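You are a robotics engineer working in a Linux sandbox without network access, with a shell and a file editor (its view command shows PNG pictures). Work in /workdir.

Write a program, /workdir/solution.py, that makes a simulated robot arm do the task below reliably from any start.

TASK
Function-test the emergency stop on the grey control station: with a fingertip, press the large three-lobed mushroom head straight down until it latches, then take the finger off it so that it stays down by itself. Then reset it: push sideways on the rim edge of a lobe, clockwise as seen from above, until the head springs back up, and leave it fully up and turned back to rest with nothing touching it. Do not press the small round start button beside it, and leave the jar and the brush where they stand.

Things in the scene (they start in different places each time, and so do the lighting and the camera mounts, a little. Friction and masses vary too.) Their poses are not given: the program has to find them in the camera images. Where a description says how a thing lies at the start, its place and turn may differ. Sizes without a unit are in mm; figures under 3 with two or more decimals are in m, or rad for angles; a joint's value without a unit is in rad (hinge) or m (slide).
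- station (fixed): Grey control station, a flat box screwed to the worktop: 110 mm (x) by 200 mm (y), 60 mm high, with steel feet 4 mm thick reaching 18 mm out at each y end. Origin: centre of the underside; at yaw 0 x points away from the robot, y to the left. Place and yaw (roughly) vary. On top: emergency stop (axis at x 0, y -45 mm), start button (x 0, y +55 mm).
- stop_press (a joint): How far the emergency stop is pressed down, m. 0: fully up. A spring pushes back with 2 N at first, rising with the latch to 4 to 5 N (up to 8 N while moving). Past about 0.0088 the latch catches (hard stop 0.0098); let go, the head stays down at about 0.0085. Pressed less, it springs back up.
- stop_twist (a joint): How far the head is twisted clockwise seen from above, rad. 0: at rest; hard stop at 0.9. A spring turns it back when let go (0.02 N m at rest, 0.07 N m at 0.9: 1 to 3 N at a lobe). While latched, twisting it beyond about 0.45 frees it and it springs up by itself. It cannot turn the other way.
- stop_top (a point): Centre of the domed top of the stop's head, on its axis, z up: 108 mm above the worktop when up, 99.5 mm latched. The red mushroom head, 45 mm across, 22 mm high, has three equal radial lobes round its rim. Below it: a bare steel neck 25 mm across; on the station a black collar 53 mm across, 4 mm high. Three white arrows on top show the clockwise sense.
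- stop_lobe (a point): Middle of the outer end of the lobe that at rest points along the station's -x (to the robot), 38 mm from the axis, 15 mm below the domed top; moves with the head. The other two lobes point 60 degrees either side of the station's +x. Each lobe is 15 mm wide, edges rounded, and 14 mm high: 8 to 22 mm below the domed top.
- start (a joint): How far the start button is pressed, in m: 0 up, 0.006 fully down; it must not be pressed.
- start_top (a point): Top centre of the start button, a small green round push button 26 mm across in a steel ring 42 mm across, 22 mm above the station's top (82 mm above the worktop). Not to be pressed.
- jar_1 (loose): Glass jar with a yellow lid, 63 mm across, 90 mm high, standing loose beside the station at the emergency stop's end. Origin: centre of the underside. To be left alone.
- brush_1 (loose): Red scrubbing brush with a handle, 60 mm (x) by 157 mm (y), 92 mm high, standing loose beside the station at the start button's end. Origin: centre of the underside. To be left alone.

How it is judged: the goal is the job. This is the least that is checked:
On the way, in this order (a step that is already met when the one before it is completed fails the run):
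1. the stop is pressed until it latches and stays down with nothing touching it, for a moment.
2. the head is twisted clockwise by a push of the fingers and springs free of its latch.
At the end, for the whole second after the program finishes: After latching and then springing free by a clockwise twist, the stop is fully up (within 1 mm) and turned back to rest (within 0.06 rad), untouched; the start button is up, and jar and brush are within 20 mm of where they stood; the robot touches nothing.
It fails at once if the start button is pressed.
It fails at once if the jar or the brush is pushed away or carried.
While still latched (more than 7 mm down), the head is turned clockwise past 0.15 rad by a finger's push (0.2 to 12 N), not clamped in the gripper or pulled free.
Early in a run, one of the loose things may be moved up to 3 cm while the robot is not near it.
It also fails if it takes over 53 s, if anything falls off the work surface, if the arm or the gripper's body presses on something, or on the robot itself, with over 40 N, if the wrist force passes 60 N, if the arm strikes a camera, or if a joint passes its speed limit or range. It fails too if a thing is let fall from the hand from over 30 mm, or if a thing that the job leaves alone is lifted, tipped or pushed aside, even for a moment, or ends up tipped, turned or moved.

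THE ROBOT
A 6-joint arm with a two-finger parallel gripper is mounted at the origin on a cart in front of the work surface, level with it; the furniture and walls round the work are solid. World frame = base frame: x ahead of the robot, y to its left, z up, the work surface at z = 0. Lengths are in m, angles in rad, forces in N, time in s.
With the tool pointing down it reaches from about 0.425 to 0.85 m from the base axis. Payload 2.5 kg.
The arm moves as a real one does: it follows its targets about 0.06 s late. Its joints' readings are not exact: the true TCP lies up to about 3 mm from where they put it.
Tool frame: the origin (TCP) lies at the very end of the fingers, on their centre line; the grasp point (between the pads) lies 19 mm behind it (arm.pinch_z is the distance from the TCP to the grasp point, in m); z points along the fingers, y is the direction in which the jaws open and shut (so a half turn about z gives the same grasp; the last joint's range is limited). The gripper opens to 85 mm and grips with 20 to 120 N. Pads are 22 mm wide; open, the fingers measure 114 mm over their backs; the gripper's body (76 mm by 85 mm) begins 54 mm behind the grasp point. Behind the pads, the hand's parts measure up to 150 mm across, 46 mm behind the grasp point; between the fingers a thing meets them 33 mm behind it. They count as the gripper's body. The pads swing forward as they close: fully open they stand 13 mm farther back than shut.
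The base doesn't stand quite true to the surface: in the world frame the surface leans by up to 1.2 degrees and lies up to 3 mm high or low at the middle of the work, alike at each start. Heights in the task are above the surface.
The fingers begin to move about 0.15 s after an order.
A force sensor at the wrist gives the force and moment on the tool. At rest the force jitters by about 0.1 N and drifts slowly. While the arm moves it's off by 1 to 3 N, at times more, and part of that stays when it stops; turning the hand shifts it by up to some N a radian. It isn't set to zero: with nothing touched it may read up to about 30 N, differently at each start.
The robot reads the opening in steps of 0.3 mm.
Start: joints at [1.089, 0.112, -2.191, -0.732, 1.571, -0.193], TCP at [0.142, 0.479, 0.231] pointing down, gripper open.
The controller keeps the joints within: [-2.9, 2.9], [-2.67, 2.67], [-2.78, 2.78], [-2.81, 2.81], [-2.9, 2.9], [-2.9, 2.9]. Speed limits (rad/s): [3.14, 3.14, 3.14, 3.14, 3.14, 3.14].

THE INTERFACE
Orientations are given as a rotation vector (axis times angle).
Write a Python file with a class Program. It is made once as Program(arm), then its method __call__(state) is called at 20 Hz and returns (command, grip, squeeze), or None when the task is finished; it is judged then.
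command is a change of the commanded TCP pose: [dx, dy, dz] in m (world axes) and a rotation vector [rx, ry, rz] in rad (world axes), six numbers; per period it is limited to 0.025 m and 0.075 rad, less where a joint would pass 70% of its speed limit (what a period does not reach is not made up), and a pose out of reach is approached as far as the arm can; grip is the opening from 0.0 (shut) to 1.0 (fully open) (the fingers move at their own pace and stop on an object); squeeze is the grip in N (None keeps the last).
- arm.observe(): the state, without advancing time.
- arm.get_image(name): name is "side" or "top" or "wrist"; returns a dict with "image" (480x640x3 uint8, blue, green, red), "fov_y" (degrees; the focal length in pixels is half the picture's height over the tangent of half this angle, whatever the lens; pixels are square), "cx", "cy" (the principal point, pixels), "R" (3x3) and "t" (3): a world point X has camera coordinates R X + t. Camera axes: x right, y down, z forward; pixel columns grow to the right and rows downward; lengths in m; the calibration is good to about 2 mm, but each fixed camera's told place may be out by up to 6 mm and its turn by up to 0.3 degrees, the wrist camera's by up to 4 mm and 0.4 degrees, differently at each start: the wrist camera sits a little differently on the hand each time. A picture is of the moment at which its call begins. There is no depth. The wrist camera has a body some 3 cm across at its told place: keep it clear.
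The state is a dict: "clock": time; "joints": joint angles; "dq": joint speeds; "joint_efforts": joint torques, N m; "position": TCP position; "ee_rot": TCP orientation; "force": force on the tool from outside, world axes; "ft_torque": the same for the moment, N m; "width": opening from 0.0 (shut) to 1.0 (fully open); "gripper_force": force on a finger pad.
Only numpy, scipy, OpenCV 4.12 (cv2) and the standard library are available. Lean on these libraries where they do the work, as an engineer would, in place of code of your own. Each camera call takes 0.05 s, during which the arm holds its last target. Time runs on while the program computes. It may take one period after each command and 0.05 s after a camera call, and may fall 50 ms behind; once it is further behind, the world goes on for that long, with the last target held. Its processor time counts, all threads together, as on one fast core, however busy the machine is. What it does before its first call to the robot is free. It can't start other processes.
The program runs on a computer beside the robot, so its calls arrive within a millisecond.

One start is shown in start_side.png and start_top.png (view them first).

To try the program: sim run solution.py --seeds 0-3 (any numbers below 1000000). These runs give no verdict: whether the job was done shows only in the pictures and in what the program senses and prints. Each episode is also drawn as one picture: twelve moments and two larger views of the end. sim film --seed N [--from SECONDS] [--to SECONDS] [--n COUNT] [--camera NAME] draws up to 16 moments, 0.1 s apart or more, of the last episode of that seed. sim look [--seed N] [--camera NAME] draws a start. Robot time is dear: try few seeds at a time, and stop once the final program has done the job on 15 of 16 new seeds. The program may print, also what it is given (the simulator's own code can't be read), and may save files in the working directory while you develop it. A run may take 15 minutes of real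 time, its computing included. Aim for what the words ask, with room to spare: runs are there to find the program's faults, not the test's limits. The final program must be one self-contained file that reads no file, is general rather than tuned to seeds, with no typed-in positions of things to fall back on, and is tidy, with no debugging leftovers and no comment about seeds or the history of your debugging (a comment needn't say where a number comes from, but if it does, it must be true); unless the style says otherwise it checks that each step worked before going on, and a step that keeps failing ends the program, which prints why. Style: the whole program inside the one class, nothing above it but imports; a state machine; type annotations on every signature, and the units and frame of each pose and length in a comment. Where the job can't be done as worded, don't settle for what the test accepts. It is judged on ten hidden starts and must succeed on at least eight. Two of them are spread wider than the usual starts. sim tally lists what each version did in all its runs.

View /workdir/start_side.png

View /workdir/start_top.png

```bash
cd /workdir; ls -la; sim --help; sim run --help; sim look --help; sim film --help; nproc; python3 -V
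```

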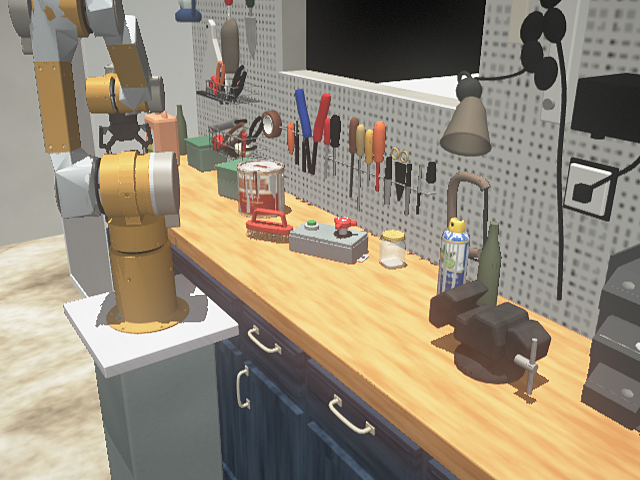

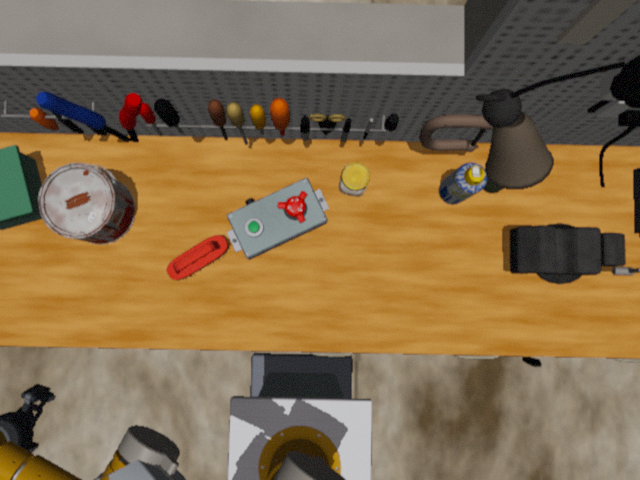

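```text
total 952
drwxr-xr-x  3 agent agent   4096 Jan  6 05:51 .
drwxr-xr-x 23 root  root    4096 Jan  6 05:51 ..
drwxr-xr-x  2 agent agent   4096 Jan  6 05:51 pics
-rw-r--r--  1 agent agent 467819 Jan  1  1970 start_side.png
-rw-r--r--  1 agent agent 487820 Jan  1  1970 start_top.png
usage: sim [-h] {run,look,film,tally} ...

positional arguments:
  {run,look,film,tally}

options:
  -h, --help            show this help message and exit
usage: sim run [-h] [--seeds SEEDS] [--film] program

positional arguments:
  program

options:
  -h, --help     show this help message and exit
  --seeds SEEDS
  --film
usage: sim look [-h] [--seed SEED] [--camera CAMERA]

options:
  -h, --help       show this help message and exit
  --seed SEED
  --camera CAMERA
usage: sim film [-h] [--seed SEED] [--from START] [--to STOP] [--n N]
                [--camera CAMERA]

options:
  -h, --help       show this help message and exit
  --seed SEED
  --from START
  --to STOP
  --n N
  --camera CAMERA
4
Python 3.13.15
```

```bash
cd /workdir; for s in 1 2 3 4 5 6; do sim look --seed $s --camera top; done; sim look --seed 1 --camera wrist; ls pics; python3 -c "import cv2,scipy,matplotlib"
```

```text
picture: /workdir/pics/look_1.png
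picture: /workdir/pics/look_2.png
picture: /workdir/pics/look_3.png
picture: /workdir/pics/look_4.png
picture: /workdir/pics/look_5.png
picture: /workdir/pics/look_6.png
picture: /workdir/pics/look_7.png
look_1.png
look_2.png
look_3.png
look_4.png
look_5.png
look_6.png
look_7.png
Traceback (most recent call last):
  File "<string>", line 1, in <module>
    import cv2,scipy,matplotlib
ModuleNotFoundError: No module named 'matplotlib'
```

```bash
cd /workdir; python3 -c "
import cv2,numpy as np
a=[cv2.imread(f'pics/look_{i}.png') for i in range(1,7)]
print(a[0].shape)
cv2.imwrite('m.png',np.vstack([np.hstack(a[i:i+2]) for i in (0,2,4)]))"
```

View /workdir/m.png

View /workdir/pics/look_7.png

```text
(480, 640, 3)
```

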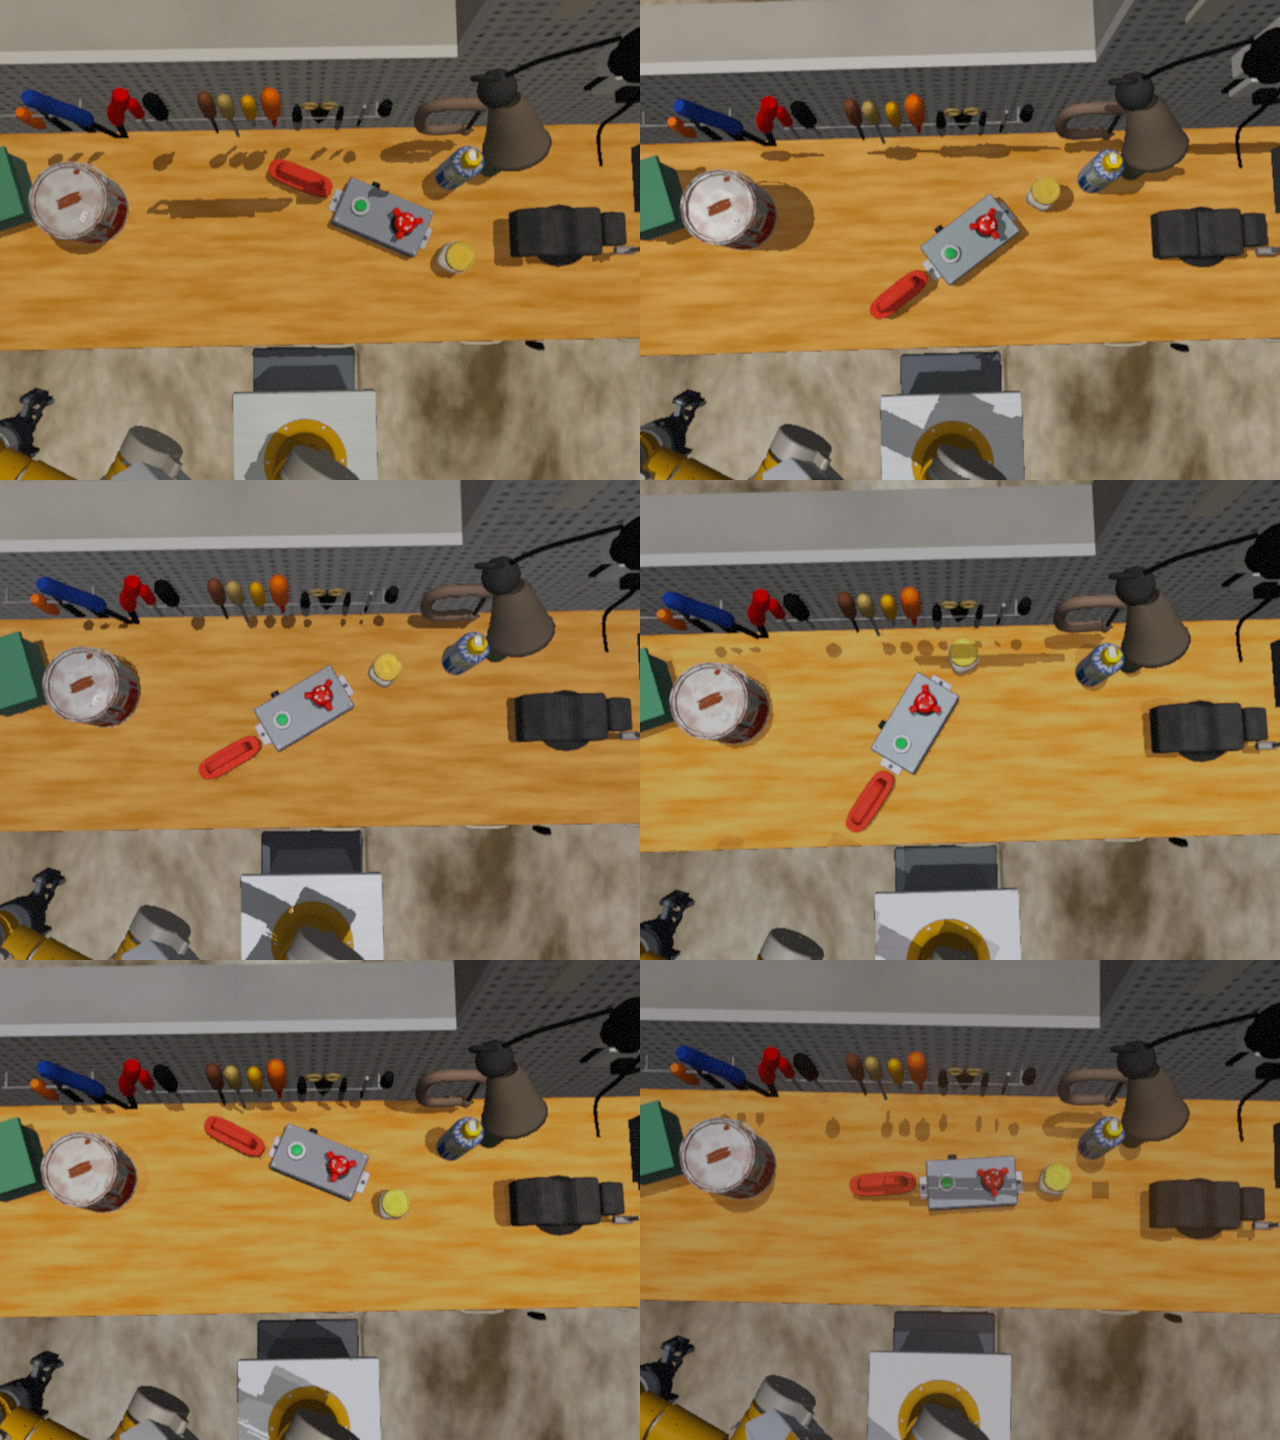

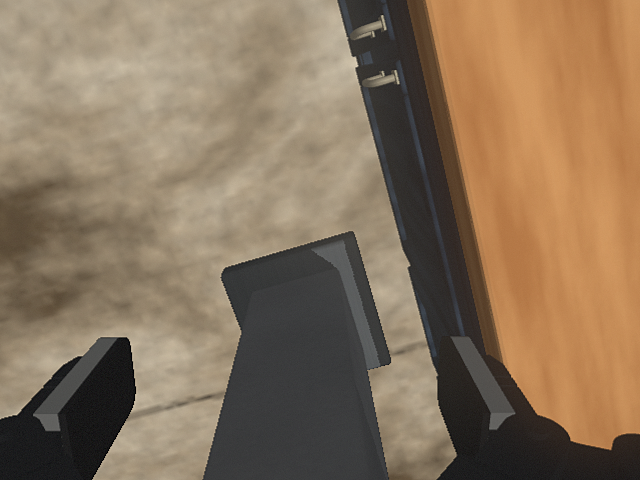

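```bash
cd /workdir; mkdir -p dev; cat > dev/p0.py <<'E'
import numpy as np, cv2, pickle
from scipy.spatial.transform import Rotation as Ro
np.set_printoptions(precision=4,suppress=True)
class Program:
    def __init__(s,arm):
        s.arm=arm; s.n=0
        st=arm.observe(); print(st, arm.pinch_z, [a for a in dir(arm) if a[0]!='_'])
        R=Ro.from_rotvec(st['ee_rot']).as_matrix(); print(R)
        for c in ('top','side','wrist'):
            im=arm.get_image(c); print(c,{k:v for k,v in im.items() if k!='image'}, -im['R'].T@im['t'])
            pickle.dump(im,open(f'/workdir/dev/{c}.pk','wb'))
        print('cam in tool',R.T@(-im['R'].T@im['t']-st['position']), R.T@im['R'].T)
    def __call__(s,st):
        s.n+=1
        if s.n>30:
            cv2.imwrite('/workdir/dev/shut.png',s.arm.get_image('wrist')['image']); print(st); return None
        return np.zeros(6),0.0,40
E
sim run dev/p0.py --seeds 1
```

View /workdir/dev/shut.png

```text
seed 1: ran (3.0 s)
  peaks (forces smoothed over 0.04 s; joint_speed as a share of its limit): {'wrist_N': 0.07, 'joint_speed': 0.0}
  printed:
    {'clock': 0.0, 'joints': array([ 1.0896,  0.1166, -2.1911, -0.7272,  1.5709, -0.1925]), 'dq': array([-0.0003,  0.0006, -0.0013, -0.0001,  0.0022,  0.0018]), 'joint_efforts': array([ -0.1936, -26.2302,  22.2579,  -5.8586,   0.0418,   0.0587]), 'position': array([0.1416, 0.478 , 0.2278]), 'ee_rot': array([ 2.5146,  1.8763, -0.0137]), 'force': array([ 0.8548, -6.0902, -2.6795]), 'ft_torque': array([-0.0556,  0.029 , -0.0624]), 'gripper_force': 0.0, 'width': 1.0002927400468384} 0.0187 ['PlanningError', 'get_image', 'observe', 'pinch_z']
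    [[ 0.2847  0.9586 -0.0045]
     [ 0.9586 -0.2847 -0.0085]
     [-0.0094 -0.0019 -1.    ]]
    top {'fov_y': 42.38597382765536, 'cx': 307.47735061628026, 'cy': 240.15552807289274, 'R': array([[-0.0193, -0.9998, -0.0076],
           [-0.9978,  0.0197, -0.0635],
           [ 0.0636,  0.0064, -0.998 ]]), 't': array([0.0019, 0.483 , 1.3691])} [ 0.3949 -0.0163  1.397 ]
    side {'fov_y': 42.429328188153924, 'cx': 324.600813575719, 'cy': 228.13508365640087, 'R': array([[ 0.8092, -0.587 , -0.0243],
           [-0.2506, -0.3075, -0.9179],
           [ 0.5314,  0.7489, -0.396 ]]), 't': array([-0.4152,  0.1847,  1.4188])} [-0.3716 -1.2494  0.7213]
    wrist {'fov_y': 49.70892628258042, 'cx': 317.7548092599646, 'cy': 240.6713369489651, 'R': array([[ 0.9586, -0.2846, -0.0024],
           [-0.2709, -0.915 ,  0.299 ],
           [-0.0873, -0.286 , -0.9542]]), 't': array([-0.0056,  0.437 ,  0.5243])} [0.1695 0.5482 0.3696]
    cam in tool [ 0.0739  0.0064 -0.1426] [[ 0.0001 -0.957  -0.29  ]
     [ 1.      0.0003 -0.0005]
     [ 0.0005 -0.29    0.957 ]]
    {'clock': 1.65, 'joints': array([ 1.0896,  0.1166, -2.191 , -0.7272,  1.5709, -0.1925]), 'dq': array([ 0.0001, -0.0001,  0.0021, -0.0018,  0.0019, -0.0002]), 'joint_efforts': array([ -0.2859, -26.3944,  22.2559,  -5.8599,   0.0208,   0.0453]), 'position': array([0.1417, 0.478 , 0.2278]), 'ee_rot': array([ 2.5146,  1.8763, -0.0136]), 'force': array([ 0.8195, -5.8626, -2.5018]), 'ft_torque': array([-0.0566,  0.0226, -0.0438]), 'gripper_force': 0.0, 'width': 0.0}
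seed 1 drawn, picture: /workdir/pics/film_1_1.png
1 run
```

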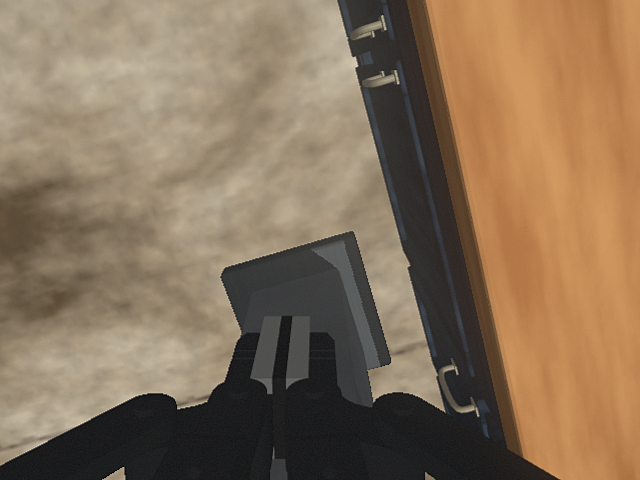

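```bash
cd /workdir; cat > dev/p1.py <<'E'
import numpy as np, cv2, pickle, time
from scipy.spatial.transform import Rotation as Ro
np.set_printoptions(precision=4,suppress=True,linewidth=150)
def down(y): return Ro.from_euler('z',y)*Ro.from_euler('x',np.pi)
def bp(im,uv,z):
    f=240/np.tan(np.radians(im['fov_y'])/2); C=-im['R'].T@im['t']
    d=im['R'].T@np.array([(uv[0]-im['cx'])/f,(uv[1]-im['cy'])/f,1]); return C+d*(z-C[2])/d[2]
class Program:
    def __init__(s,arm):
        s.arm=arm; s.st=arm.observe(); s.p=s.st['position'].copy(); s.r=Ro.from_rotvec(s.st['ee_rot']); s.g=s.run(); s.log=[]; s.grip=0.
    def __call__(s,st):
        s.st=st
        c=next(s.g,None)
        return None if c is None else (c,s.grip,40)
    def to(s,p,r):
        c=np.r_[p-s.p,(r*s.r.inv()).as_rotvec()]; s.p=p.copy(); s.r=r; return c
    def move(s,p,r,v=.15):
        p0,r0=s.p.copy(),s.r; w=(r*r0.inv()).as_rotvec()
        n=int(max(np.linalg.norm(p-p0)/v,np.linalg.norm(w)/.7,.4)*20)+1
        for i in range(1,n+1):
            a=.5-.5*np.cos(np.pi*i/n); yield s.to(p0+a*(p-p0),Ro.from_rotvec(a*w)*r0)
        for i in range(6): yield np.zeros(6)
        print('at',s.st['clock'],(s.st['position']-p)*1e3,(Ro.from_rotvec(s.st['ee_rot'])*r.inv()).as_rotvec(),s.st['force'],s.st['joints'])
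    def snap(s,c='wrist'):
        s.log.append((c,s.arm.observe(),s.arm.get_image(c)))
    def run(s):
        im=s.arm.get_image('top'); h=cv2.cvtColor(im['image'],cv2.COLOR_BGR2HSV)
        G=cv2.inRange(h,(50,100,60),(90,255,255)); Rm=cv2.inRange(h,(0,130,60),(6,255,255))|cv2.inRange(h,(172,130,60),(180,255,255))
        Rm=cv2.morphologyEx(Rm,cv2.MORPH_CLOSE,np.ones((5,5)))
        _,_,sg,cg=cv2.connectedComponentsWithStats(G); _,_,sr,cr=cv2.connectedComponentsWithStats(Rm)
        c=[(abs(np.linalg.norm((bp(im,a,.082)-bp(im,b,.098))[:2])-.1),bp(im,a,.082),bp(im,b,.098),x[4],y[4]) for a,x in zip(cg,sg) if 50<x[4]<200 for b,y in zip(cr,sr) if 200<y[4]<800]
        e,g,hd,*ar=min(c,key=lambda t:t[0]); print(e,g,hd,ar)
        yaw=np.arctan2(*(g-hd)[1::-1])-np.pi/2; print('yaw',yaw)
        s.snap('top'); s.snap()
        yield from s.move(np.array([.4,.28,.24]),down(.6),.25)
        for ty,off,z in ((0,.04,.2),(0,.04,.14),(0.7,.04,.14),(1.4,.04,.14),(-.5,.04,.14),(0,.045,.122)):
            yield from s.move(np.r_[hd[:2]-off*np.array([np.cos(ty),np.sin(ty)]),z],down(ty),.2); s.snap()
        s.snap('side')
        yield from s.move(np.r_[hd[:2],.122],down(0)); s.snap()
        f0=s.st['force'].copy()
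        while s.p[2]>.085 and s.st['force'][2]-f0[2]<14:
            yield s.to(s.p-[0,0,.0003],s.r); print(round(s.p[2]*1e3,2),s.st['position']*1e3,s.st['force']-f0)
        for i in range(5):
            yield np.zeros(6); print(round(s.p[2]*1e3,2),s.st['position']*1e3,s.st['force']-f0)
        s.snap()
        yield from s.move(np.r_[hd[:2],.122],down(0),.05); s.snap()
        yield from s.move(np.r_[hd[:2]-[.04,0],.14],down(0)); s.snap()
        for gp in (.3,.6,1.):
            s.grip=gp
            for i in range(16): yield np.zeros(6)
            s.snap()
        pickle.dump(s.log,open('/workdir/dev/log1.pk','wb'))
E
sim run dev/p1.py --seeds 1; python3 -c "
import pickle,cv2,numpy as np
L=pickle.load(open('dev/log1.pk','rb')); print(len(L))
a=[L[i][2]['image'] for i in (2,3,4,7,8,10,12,14,15)]
cv2.imwrite('m.png',np.vstack([np.hstack(a[i:i+3]) for i in (0,3,6)]))"
```

View /workdir/m.png

```text
seed 1: ran (24.45 s)
  peaks (forces smoothed over 0.04 s; joint_speed as a share of its limit): {'wrist_N': 19.31, 'joint_speed': 0.36}
  printed:
    0.0007546805728381456 [ 0.5518 -0.1223  0.082 ] [ 0.511  -0.2127  0.098 ] [np.int32(96), np.int32(516)]
    yaw -0.4244749501342109
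    at 1.8 [0.6103 1.112  3.469 ] [ 0.0037 -0.0088 -0.0002] [-2.8326 -7.0619 -2.5108] [ 0.4152  0.0543 -2.2118 -0.7048  1.5706 -0.1845]
    at 4.6 [0.7508 1.3946 3.5213] [-0.0019 -0.0096  0.    ] [-5.8662 -5.9953 -2.9997] [-0.6091  0.2215 -2.1909 -0.8505  1.5747 -0.6091]
    at 5.4 [1.2889 1.0027 3.9645] [-0.0024 -0.0102 -0.    ] [-5.8982 -6.3325 -2.4206] [-0.6091  0.3965 -2.2531 -1.0885  1.5747 -0.6091]
    at 6.8 [0.7951 1.3751 3.8306] [ 0.0041 -0.0091  0.0001] [-2.0228 -6.7732 -3.0101] [-0.641   0.4283 -2.1839 -1.0463  1.5795 -1.3411]
    at 8.15 [0.5484 1.2367 3.17  ] [ 0.0096 -0.0031 -0.0005] [ 1.6445 -5.5605 -2.361 ] [-0.6359  0.477  -2.0806 -0.9837  1.5804 -2.0354]
    at 11.25 [0.7937 1.345  3.5037] [-0.006  -0.0073 -0.    ] [-7.4137 -3.6276 -2.8059] [-0.57    0.3919 -2.2646 -1.0952  1.5697 -0.07  ]
    at 12.35 [1.0336 1.4047 4.041 ] [-0.0029 -0.0101  0.0003] [-5.5951 -6.1895 -2.5897] [-0.6142  0.4478 -2.2815 -1.1683  1.5742 -0.6145]
    at 13.2 [0.5016 1.1694 2.764 ] [-0.0012 -0.0086 -0.0004] [-6.1527 -6.3803 -2.5009] [-0.5674  0.5149 -2.137  -1.089   1.5744 -0.5671]
    121.7 [ 511.5056 -211.532   124.9222] [0.2093 0.7077 0.2084]
    121.4 [ 511.5462 -211.5633  124.9562] [0.6118 0.45   0.13  ]
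    121.1 [ 511.4354 -211.4898  124.8239] [0.3251 0.2164 0.0102]
    120.8 [ 511.4382 -211.4029  124.834 ] [ 0.2803  0.0346 -0.0068]
    120.5 [ 511.6769 -211.414   124.9497] [0.1878 0.5908 0.3077]
    120.2 [ 511.8265 -211.4828  124.8087] [0.5467 0.5895 0.1851]
    119.9 [ 511.8008 -211.4439  124.3697] [ 0.3754  0.1986 -0.1451]
    119.6 [ 511.735  -211.3715  123.8675] [ 0.7164  0.5047 -0.415 ]
    119.3 [ 511.72   -211.3547  123.4384] [ 0.2549  0.482  -0.6975]
    119.0 [ 511.7172 -211.3469  123.0443] [ 0.544   0.5904 -0.1574]
    118.7 [ 511.7251 -211.3405  122.6809] [ 0.6726  0.3981 -0.5428]
    118.4 [ 511.72   -211.3433  122.327 ] [ 0.5144  0.8613 -0.82  ]
    118.1 [ 511.7166 -211.3371  121.9867] [ 0.372   0.7815 -0.4924]
    117.8 [ 511.7192 -211.331   121.6633] [ 0.0761  0.7    -0.5155]
    117.5 [ 511.7259 -211.347   121.3541] [ 0.4388  0.5368 -0.2715]
    117.2 [ 511.727  -211.3337  121.0403] [ 0.4794  0.4977 -0.0683]
    116.9 [ 511.7255 -211.3442  120.7315] [ 0.0626  0.8049 -0.0911]
    116.6 [ 511.7312 -211.344   120.4358] [ 0.6348  0.5494 -0.1303]
    116.3 [ 511.7303 -211.3367  120.1242] [0.6563 0.6998 0.0765]
    116.0 [ 511.7286 -211.3431  119.8236] [0.4254 0.5033 0.3325]
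    115.7 [ 511.7295 -211.3543  119.522 ] [ 0.2903  0.5244 -0.1784]
    115.4 [ 511.7433 -211.3482  119.2344] [ 0.2083  0.3614 -0.0225]
    115.1 [ 511.7367 -211.3396  118.9191] [ 0.06    0.5738 -0.0631]
    114.8 [ 511.7355 -211.3458  118.6257] [-0.3672  0.7224 -0.3692]
    114.5 [ 511.7324 -211.3472  118.3202] [-0.0919  0.9412 -0.7505]
    114.2 [ 511.7319 -211.3425  118.0158] [ 0.088   0.7235 -0.3915]
    113.9 [ 511.7389 -211.344   117.7241] [ 0.5164  0.811  -0.4449]
    113.6 [ 511.7396 -211.3419  117.4206] [ 0.3401  0.3815 -0.0797]
    113.3 [ 511.7359 -211.3499  117.1225] [ 0.7353  0.6591 -0.2033]
    113.0 [ 511.7376 -211.3474  116.8269] [ 0.6169  0.3317 -0.3064]
    112.7 [ 511.7328 -211.3495  116.5189] [ 0.3887  0.5576 -0.2571]
    112.4 [ 511.7369 -211.3412  116.2228] [0.2581 0.7405 0.1625]
    112.1 [ 511.7349 -211.3462  115.9224] [ 0.2724  0.7287 -0.2436]
    111.8 [ 511.7374 -211.3543  115.6263] [ 0.0604  0.4965 -0.2358]
    111.5 [ 511.7185 -211.3828  115.3291] [0.4895 0.1021 0.0254]
    111.2 [ 511.7035 -211.3945  115.021 ] [ 0.0195  0.6498 -0.2084]
    110.9 [ 511.7103 -211.3984  114.7292] [ 0.1781 -0.2584  0.0764]
    110.6 [ 511.7028 -211.3989  114.423 ] [ 0.0623 -0.1066 -0.2182]
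    110.3 [ 511.7044 -211.4014  114.1228] [ 0.338   0.0538 -0.4794]
    110.0 [ 511.7042 -211.4039  113.8251] [ 0.312   0.5131 -0.6255]
    109.7 [ 511.6996 -211.3987  113.5213] [-0.0469  0.6637 -0.6463]
    109.4 [ 511.7047 -211.4012  113.2239] [ 0.571   0.2766 -0.1806]
    109.1 [ 511.7131 -211.3951  112.9279] [ 0.6444  0.4472 -0.2061]
    108.8 [ 511.712  -211.393   112.6219] [ 0.3816  0.137  -0.1313]
    108.5 [ 511.7086 -211.3919  112.3291] [ 0.6097  0.2137 -0.3735]
    108.2 [ 511.709  -211.3998  112.0269] [ 0.2304  0.372  -0.3413]
    107.9 [ 511.7046 -211.3964  111.724 ] [ 0.112   0.1157 -0.4413]
    107.6 [ 511.7046 -211.3972  111.4233] [ 0.1207  0.2971 -0.5639]
    107.3 [ 511.6978 -211.3975  111.1166] [ 0.0791 -0.0349 -0.5861]
    107.0 [ 511.7023 -211.4007  110.8244] [-0.0825  0.8002 -0.6093]
    106.7 [ 511.706  -211.3953  110.5178] [ 0.2568  0.5153 -0.6697]
    106.4 [ 511.7035 -211.3854  110.2179] [ 0.0426  0.6032 -0.1188]
    106.1 [ 511.7081 -211.401   109.9297] [ 0.0692  0.5061 -0.5979]
    105.8 [ 511.7104 -211.395   109.6234] [ 0.0193  0.3301 -0.2361]
    105.5 [ 511.7023 -211.4013  109.3261] [ 0.0437  0.06   -0.2088]
    105.2 [ 511.7059 -211.4033  109.0269] [-0.1184  0.3764 -0.2054]
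    104.9 [ 511.7106 -211.3954  108.7262] [ 0.0143  0.0646 -0.0043]
    104.6 [ 511.705  -211.3978  108.4224] [ 0.2777  0.3026 -0.1565]
    104.3 [ 511.7097 -211.4019  108.1282] [-0.3076  0.3982 -0.0929]
    104.0 [ 511.7039 -211.3942  107.8178] [ 0.0385  0.4586 -0.241 ]
    103.7 [ 511.7058 -211.3942  107.5229] [ 0.1242  0.8277 -0.1575]
    103.4 [ 511.7025 -211.4006  107.2231] [ 0.0392  0.2576 -0.1815]
    103.1 [ 511.704  -211.3991  106.9259] [ 0.2745  0.2406 -0.1825]
    102.8 [ 511.7084 -211.396   106.6235] [ 0.3922  0.4445 -0.1572]
    102.5 [ 511.707  -211.3956  106.3285] [ 0.1703  0.2933 -0.2497]
    102.2 [ 511.7112 -211.4     106.0345] [-0.0626  0.6468 -0.2591]
    101.9 [ 511.7027 -211.3978  105.7244] [ 0.2007  0.5374 -0.213 ]
    101.6 [ 511.7923 -211.4535  105.5472] [-0.3324  0.9693  1.3778]
    101.3 [ 511.831  -211.4776  105.3514] [-1.043   1.0723  1.5415]
    101.0 [ 511.7917 -211.4518  104.9876] [-0.8505  1.0641  1.7676]
    100.7 [ 511.8863 -211.516   104.8404] [-1.4623  1.2822  3.0478]
    100.4 [ 511.9106 -211.5197  104.6076] [-1.6161  1.6333  3.152 ]
    100.1 [ 511.8806 -211.5207  104.2581] [-1.1693  1.4459  3.1903]
    99.8 [ 511.8929 -211.5067  103.96  ] [-1.8942  1.3496  3.8322]
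    99.5 [ 511.8876 -211.513   103.6431] [-1.6809  1.5585  4.0267]
    99.2 [ 511.894  -211.5056  103.335 ] [-1.5875  1.5025  4.1654]
    98.9 [ 511.878  -211.5035  103.0065] [-1.7589  1.8182  4.1688]
    98.6 [ 511.8873 -211.507   102.7085] [-1.45    2.0255  4.3757]
    98.3 [ 511.8875 -211.5051  102.3991] [-1.6913  1.9685  4.3818]
    98.0 [ 511.8861 -211.5027  102.0934] [-1.7305  1.9011  4.5786]
    97.7 [ 511.8558 -211.4769  101.73  ] [-1.4815  1.5281  4.0847]
    97.4 [ 511.8135 -211.4514  101.3325] [-0.7267  1.1785  2.8878]
    97.1 [ 511.7987 -211.4303  100.9871] [-0.5246  0.8771  3.1397]
    96.8 [ 511.7806 -211.4233  100.65  ] [-0.4324  1.279   3.3877]
    96.5 [ 511.7702 -211.417   100.331 ] [-0.1097  1.0453  2.8389]
    96.2 [ 511.7734 -211.4186  100.0477] [-0.3416  1.1481  2.9343]
    95.9 [ 511.7783 -211.4158   99.7648] [-0.3464  1.0948  3.4453]
    95.6 [ 511.7691 -211.4143   99.464 ] [-0.662   0.9252  3.1946]
    95.3 [ 511.7783 -211.4132   99.1839] [-0.3182  1.5467  3.0058]
    95.0 [ 511.7687 -211.4021   98.8701] [-0.2524  1.2511  3.4178]
    94.7 [ 511.7485 -211.3985   98.5472] [-0.4758  1.3417  3.1211]
    94.4 [ 511.7321 -211.3827   98.2155] [0.3202 1.2964 3.0992]
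    94.1 [ 511.7159 -211.3621   97.8853] [0.3404 1.2028 2.5664]
    93.8 [ 511.6972 -211.3558   97.5458] [0.2073 0.9392 2.1212]
    93.5 [ 511.6537 -211.3182   97.1682] [0.4608 0.7294 1.7591]
    93.2 [ 511.7582 -211.4059   97.0781] [-0.688   1.4508  3.8734]
    92.9 [ 511.7585 -211.3852   96.8226] [-0.4841  1.3085  3.8332]
    92.6 [ 511.7429 -211.3898   96.4988] [-0.5019  1.1054  3.7527]
    92.3 [ 511.7642 -211.3824   96.2362] [-0.573   1.0725  4.3153]
    92.0 [ 511.7474 -211.3914   95.9071] [-0.4902  0.9393  4.4131]
    91.7 [ 511.8301 -211.4404   95.7267] [-1.2985  1.704   6.1307]
    91.4 [ 511.9594 -211.5044   95.6657] [-2.7596  2.3568  8.6042]
    91.1 [ 512.102  -211.5964   95.6422] [-3.9713  3.0537 10.1948]
    90.8 [ 512.2366 -211.68     95.6161] [-6.0599  4.0891 12.3669]
    90.5 [ 512.3595 -211.7618   95.5822] [-7.2505  4.7336 14.7069]
    90.5 [ 512.4761 -211.8175   95.5474] [-8.2087  5.5314 16.5892]
    90.5 [ 512.4894 -211.8271   95.5417] [-8.4624  5.619  16.4009]
    90.5 [ 512.4768 -211.8114   95.5383] [-8.1254  5.5473 16.5045]
    90.5 [ 512.4779 -211.8192   95.5502] [-7.9261  5.5391 16.5675]
    90.5 [ 512.4818 -211.8134   95.5494] [-7.9585  5.2993 16.5885]
    at 19.75 [0.5672 1.4407 3.6015] [-0.0018 -0.0093 -0.    ] [-6.2142 -6.1764 -3.0324] [-0.5668  0.5126 -2.1376 -1.0882  1.5742 -0.5668]
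    at 20.55 [0.7301 1.4865 3.7116] [-0.002  -0.0094 -0.    ] [-5.565  -5.9076 -2.7579] [-0.6089  0.3958 -2.2548 -1.0887  1.5746 -0.6089]
seed 1 drawn, picture: /workdir/pics/film_2_1.png
1 run
16
```

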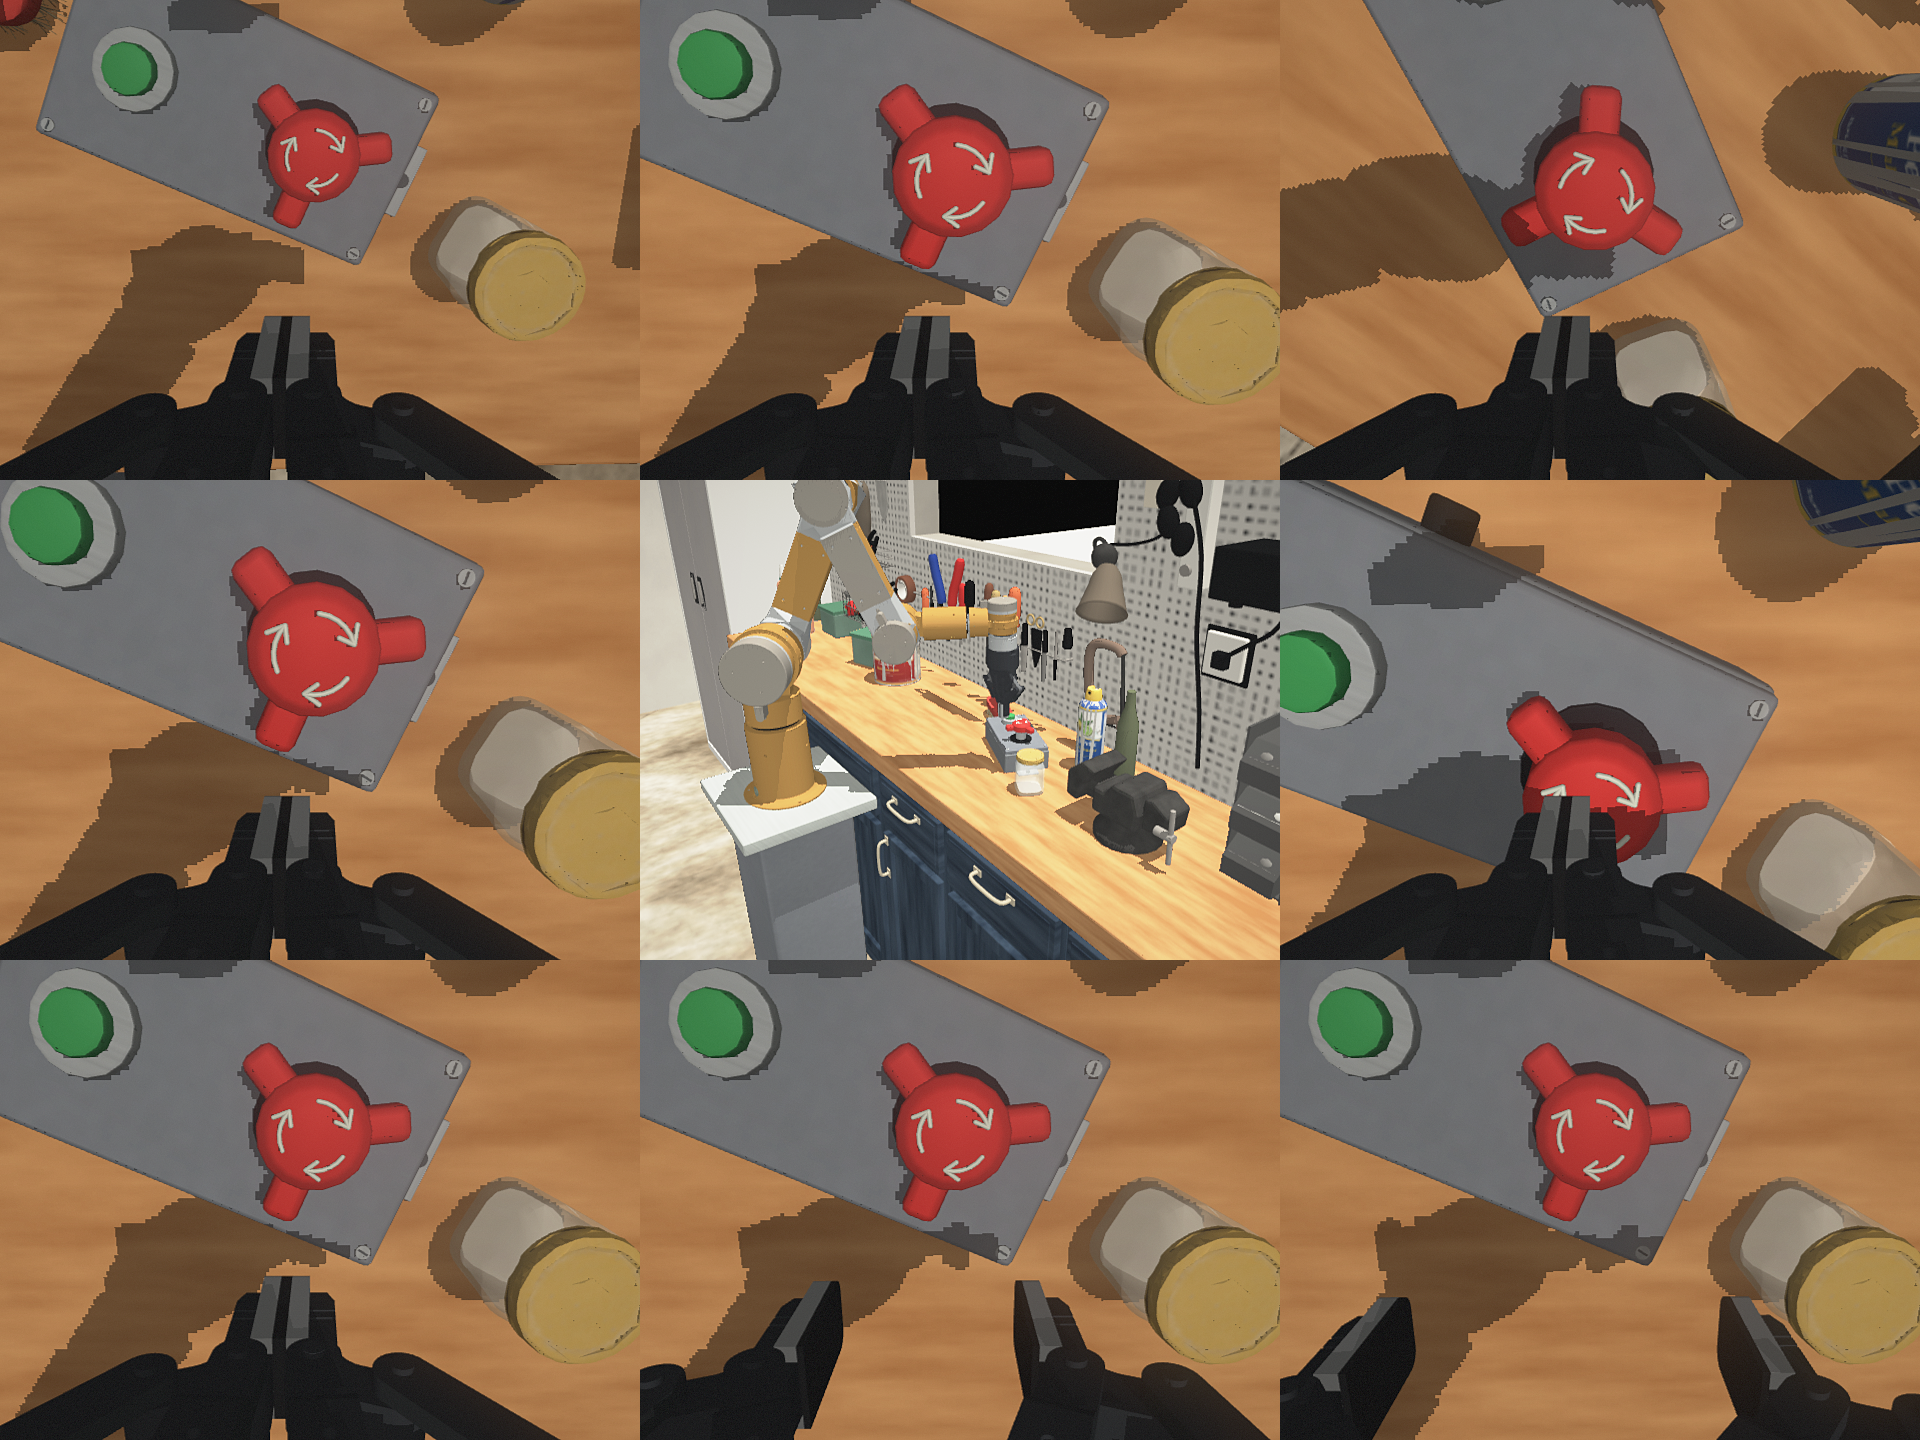

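```bash
cd /workdir; python3 -c "
import pickle,cv2,numpy as np
L=pickle.load(open('dev/log1.pk','rb'))
def z(i,x,y,w=160,h=160,g=.5):
    a=L[i][2]['image'][y:y+h,x:x+w]; a=(255*(a/255.)**g).astype('u1'); return cv2.resize(a,(800,800),interpolation=cv2.INTER_CUBIC)
cv2.imwrite('m.png',np.vstack([np.hstack([z(7,205,300),z(15,0,320)]),np.hstack([z(7,210,55,230,230,1),z(8,320,170,90,90,.8)])]))
im=L[7][2]['image'];h=cv2.cvtColor(im,cv2.COLOR_BGR2HSV)
print(im[312:322,270],im[325,255:315:1,1]); print(h[170,240:260],h[400,400],h[350,300],h[350,180]); print(cv2.cvtColor(L[10][2]['image'],cv2.COLOR_BGR2HSV)[350,360])"
```

View /workdir/m.png

```text
[[ 47  74 104]
 [ 51  77 106]
 [ 48  75 106]
 [ 47  72  99]
 [ 66  67  68]
 [ 81  84  83]
 [ 85  86  87]
 [ 83  84  85]
 [ 84  86  85]
 [ 83  84  86]] [ 73  72  72  72  72  70  70  73  72  73  71  70  74  73  72  71  72  72
  70  82  85  86  85  86  78  41  18  23  24  24  29  26  28  30  25  22
  64  84  88  83  84  86  83  84  84  83  85  84  85  86  81  82  85  83
  86 126 131 128 129 128]
[[162  17  75]
 [165  14  75]
 [173  14  75]
 [174  17  74]
 [  0  10  75]
 [165   7  73]
 [ 90  20  75]
 [  0 151 115]
 [  0 173 130]
 [  1 174 141]
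 [  1 174 144]
 [  1 172 144]
 [  1 176 142]
 [  1 172 145]
 [  1 174 148]
 [  1 176 148]
 [  0 176 151]
 [  1 175 157]
 [  1 179 158]
 [  1 178 163]] [ 0 29 35] [ 0  3 86] [ 14 140 104]
[  1 178 112]
```

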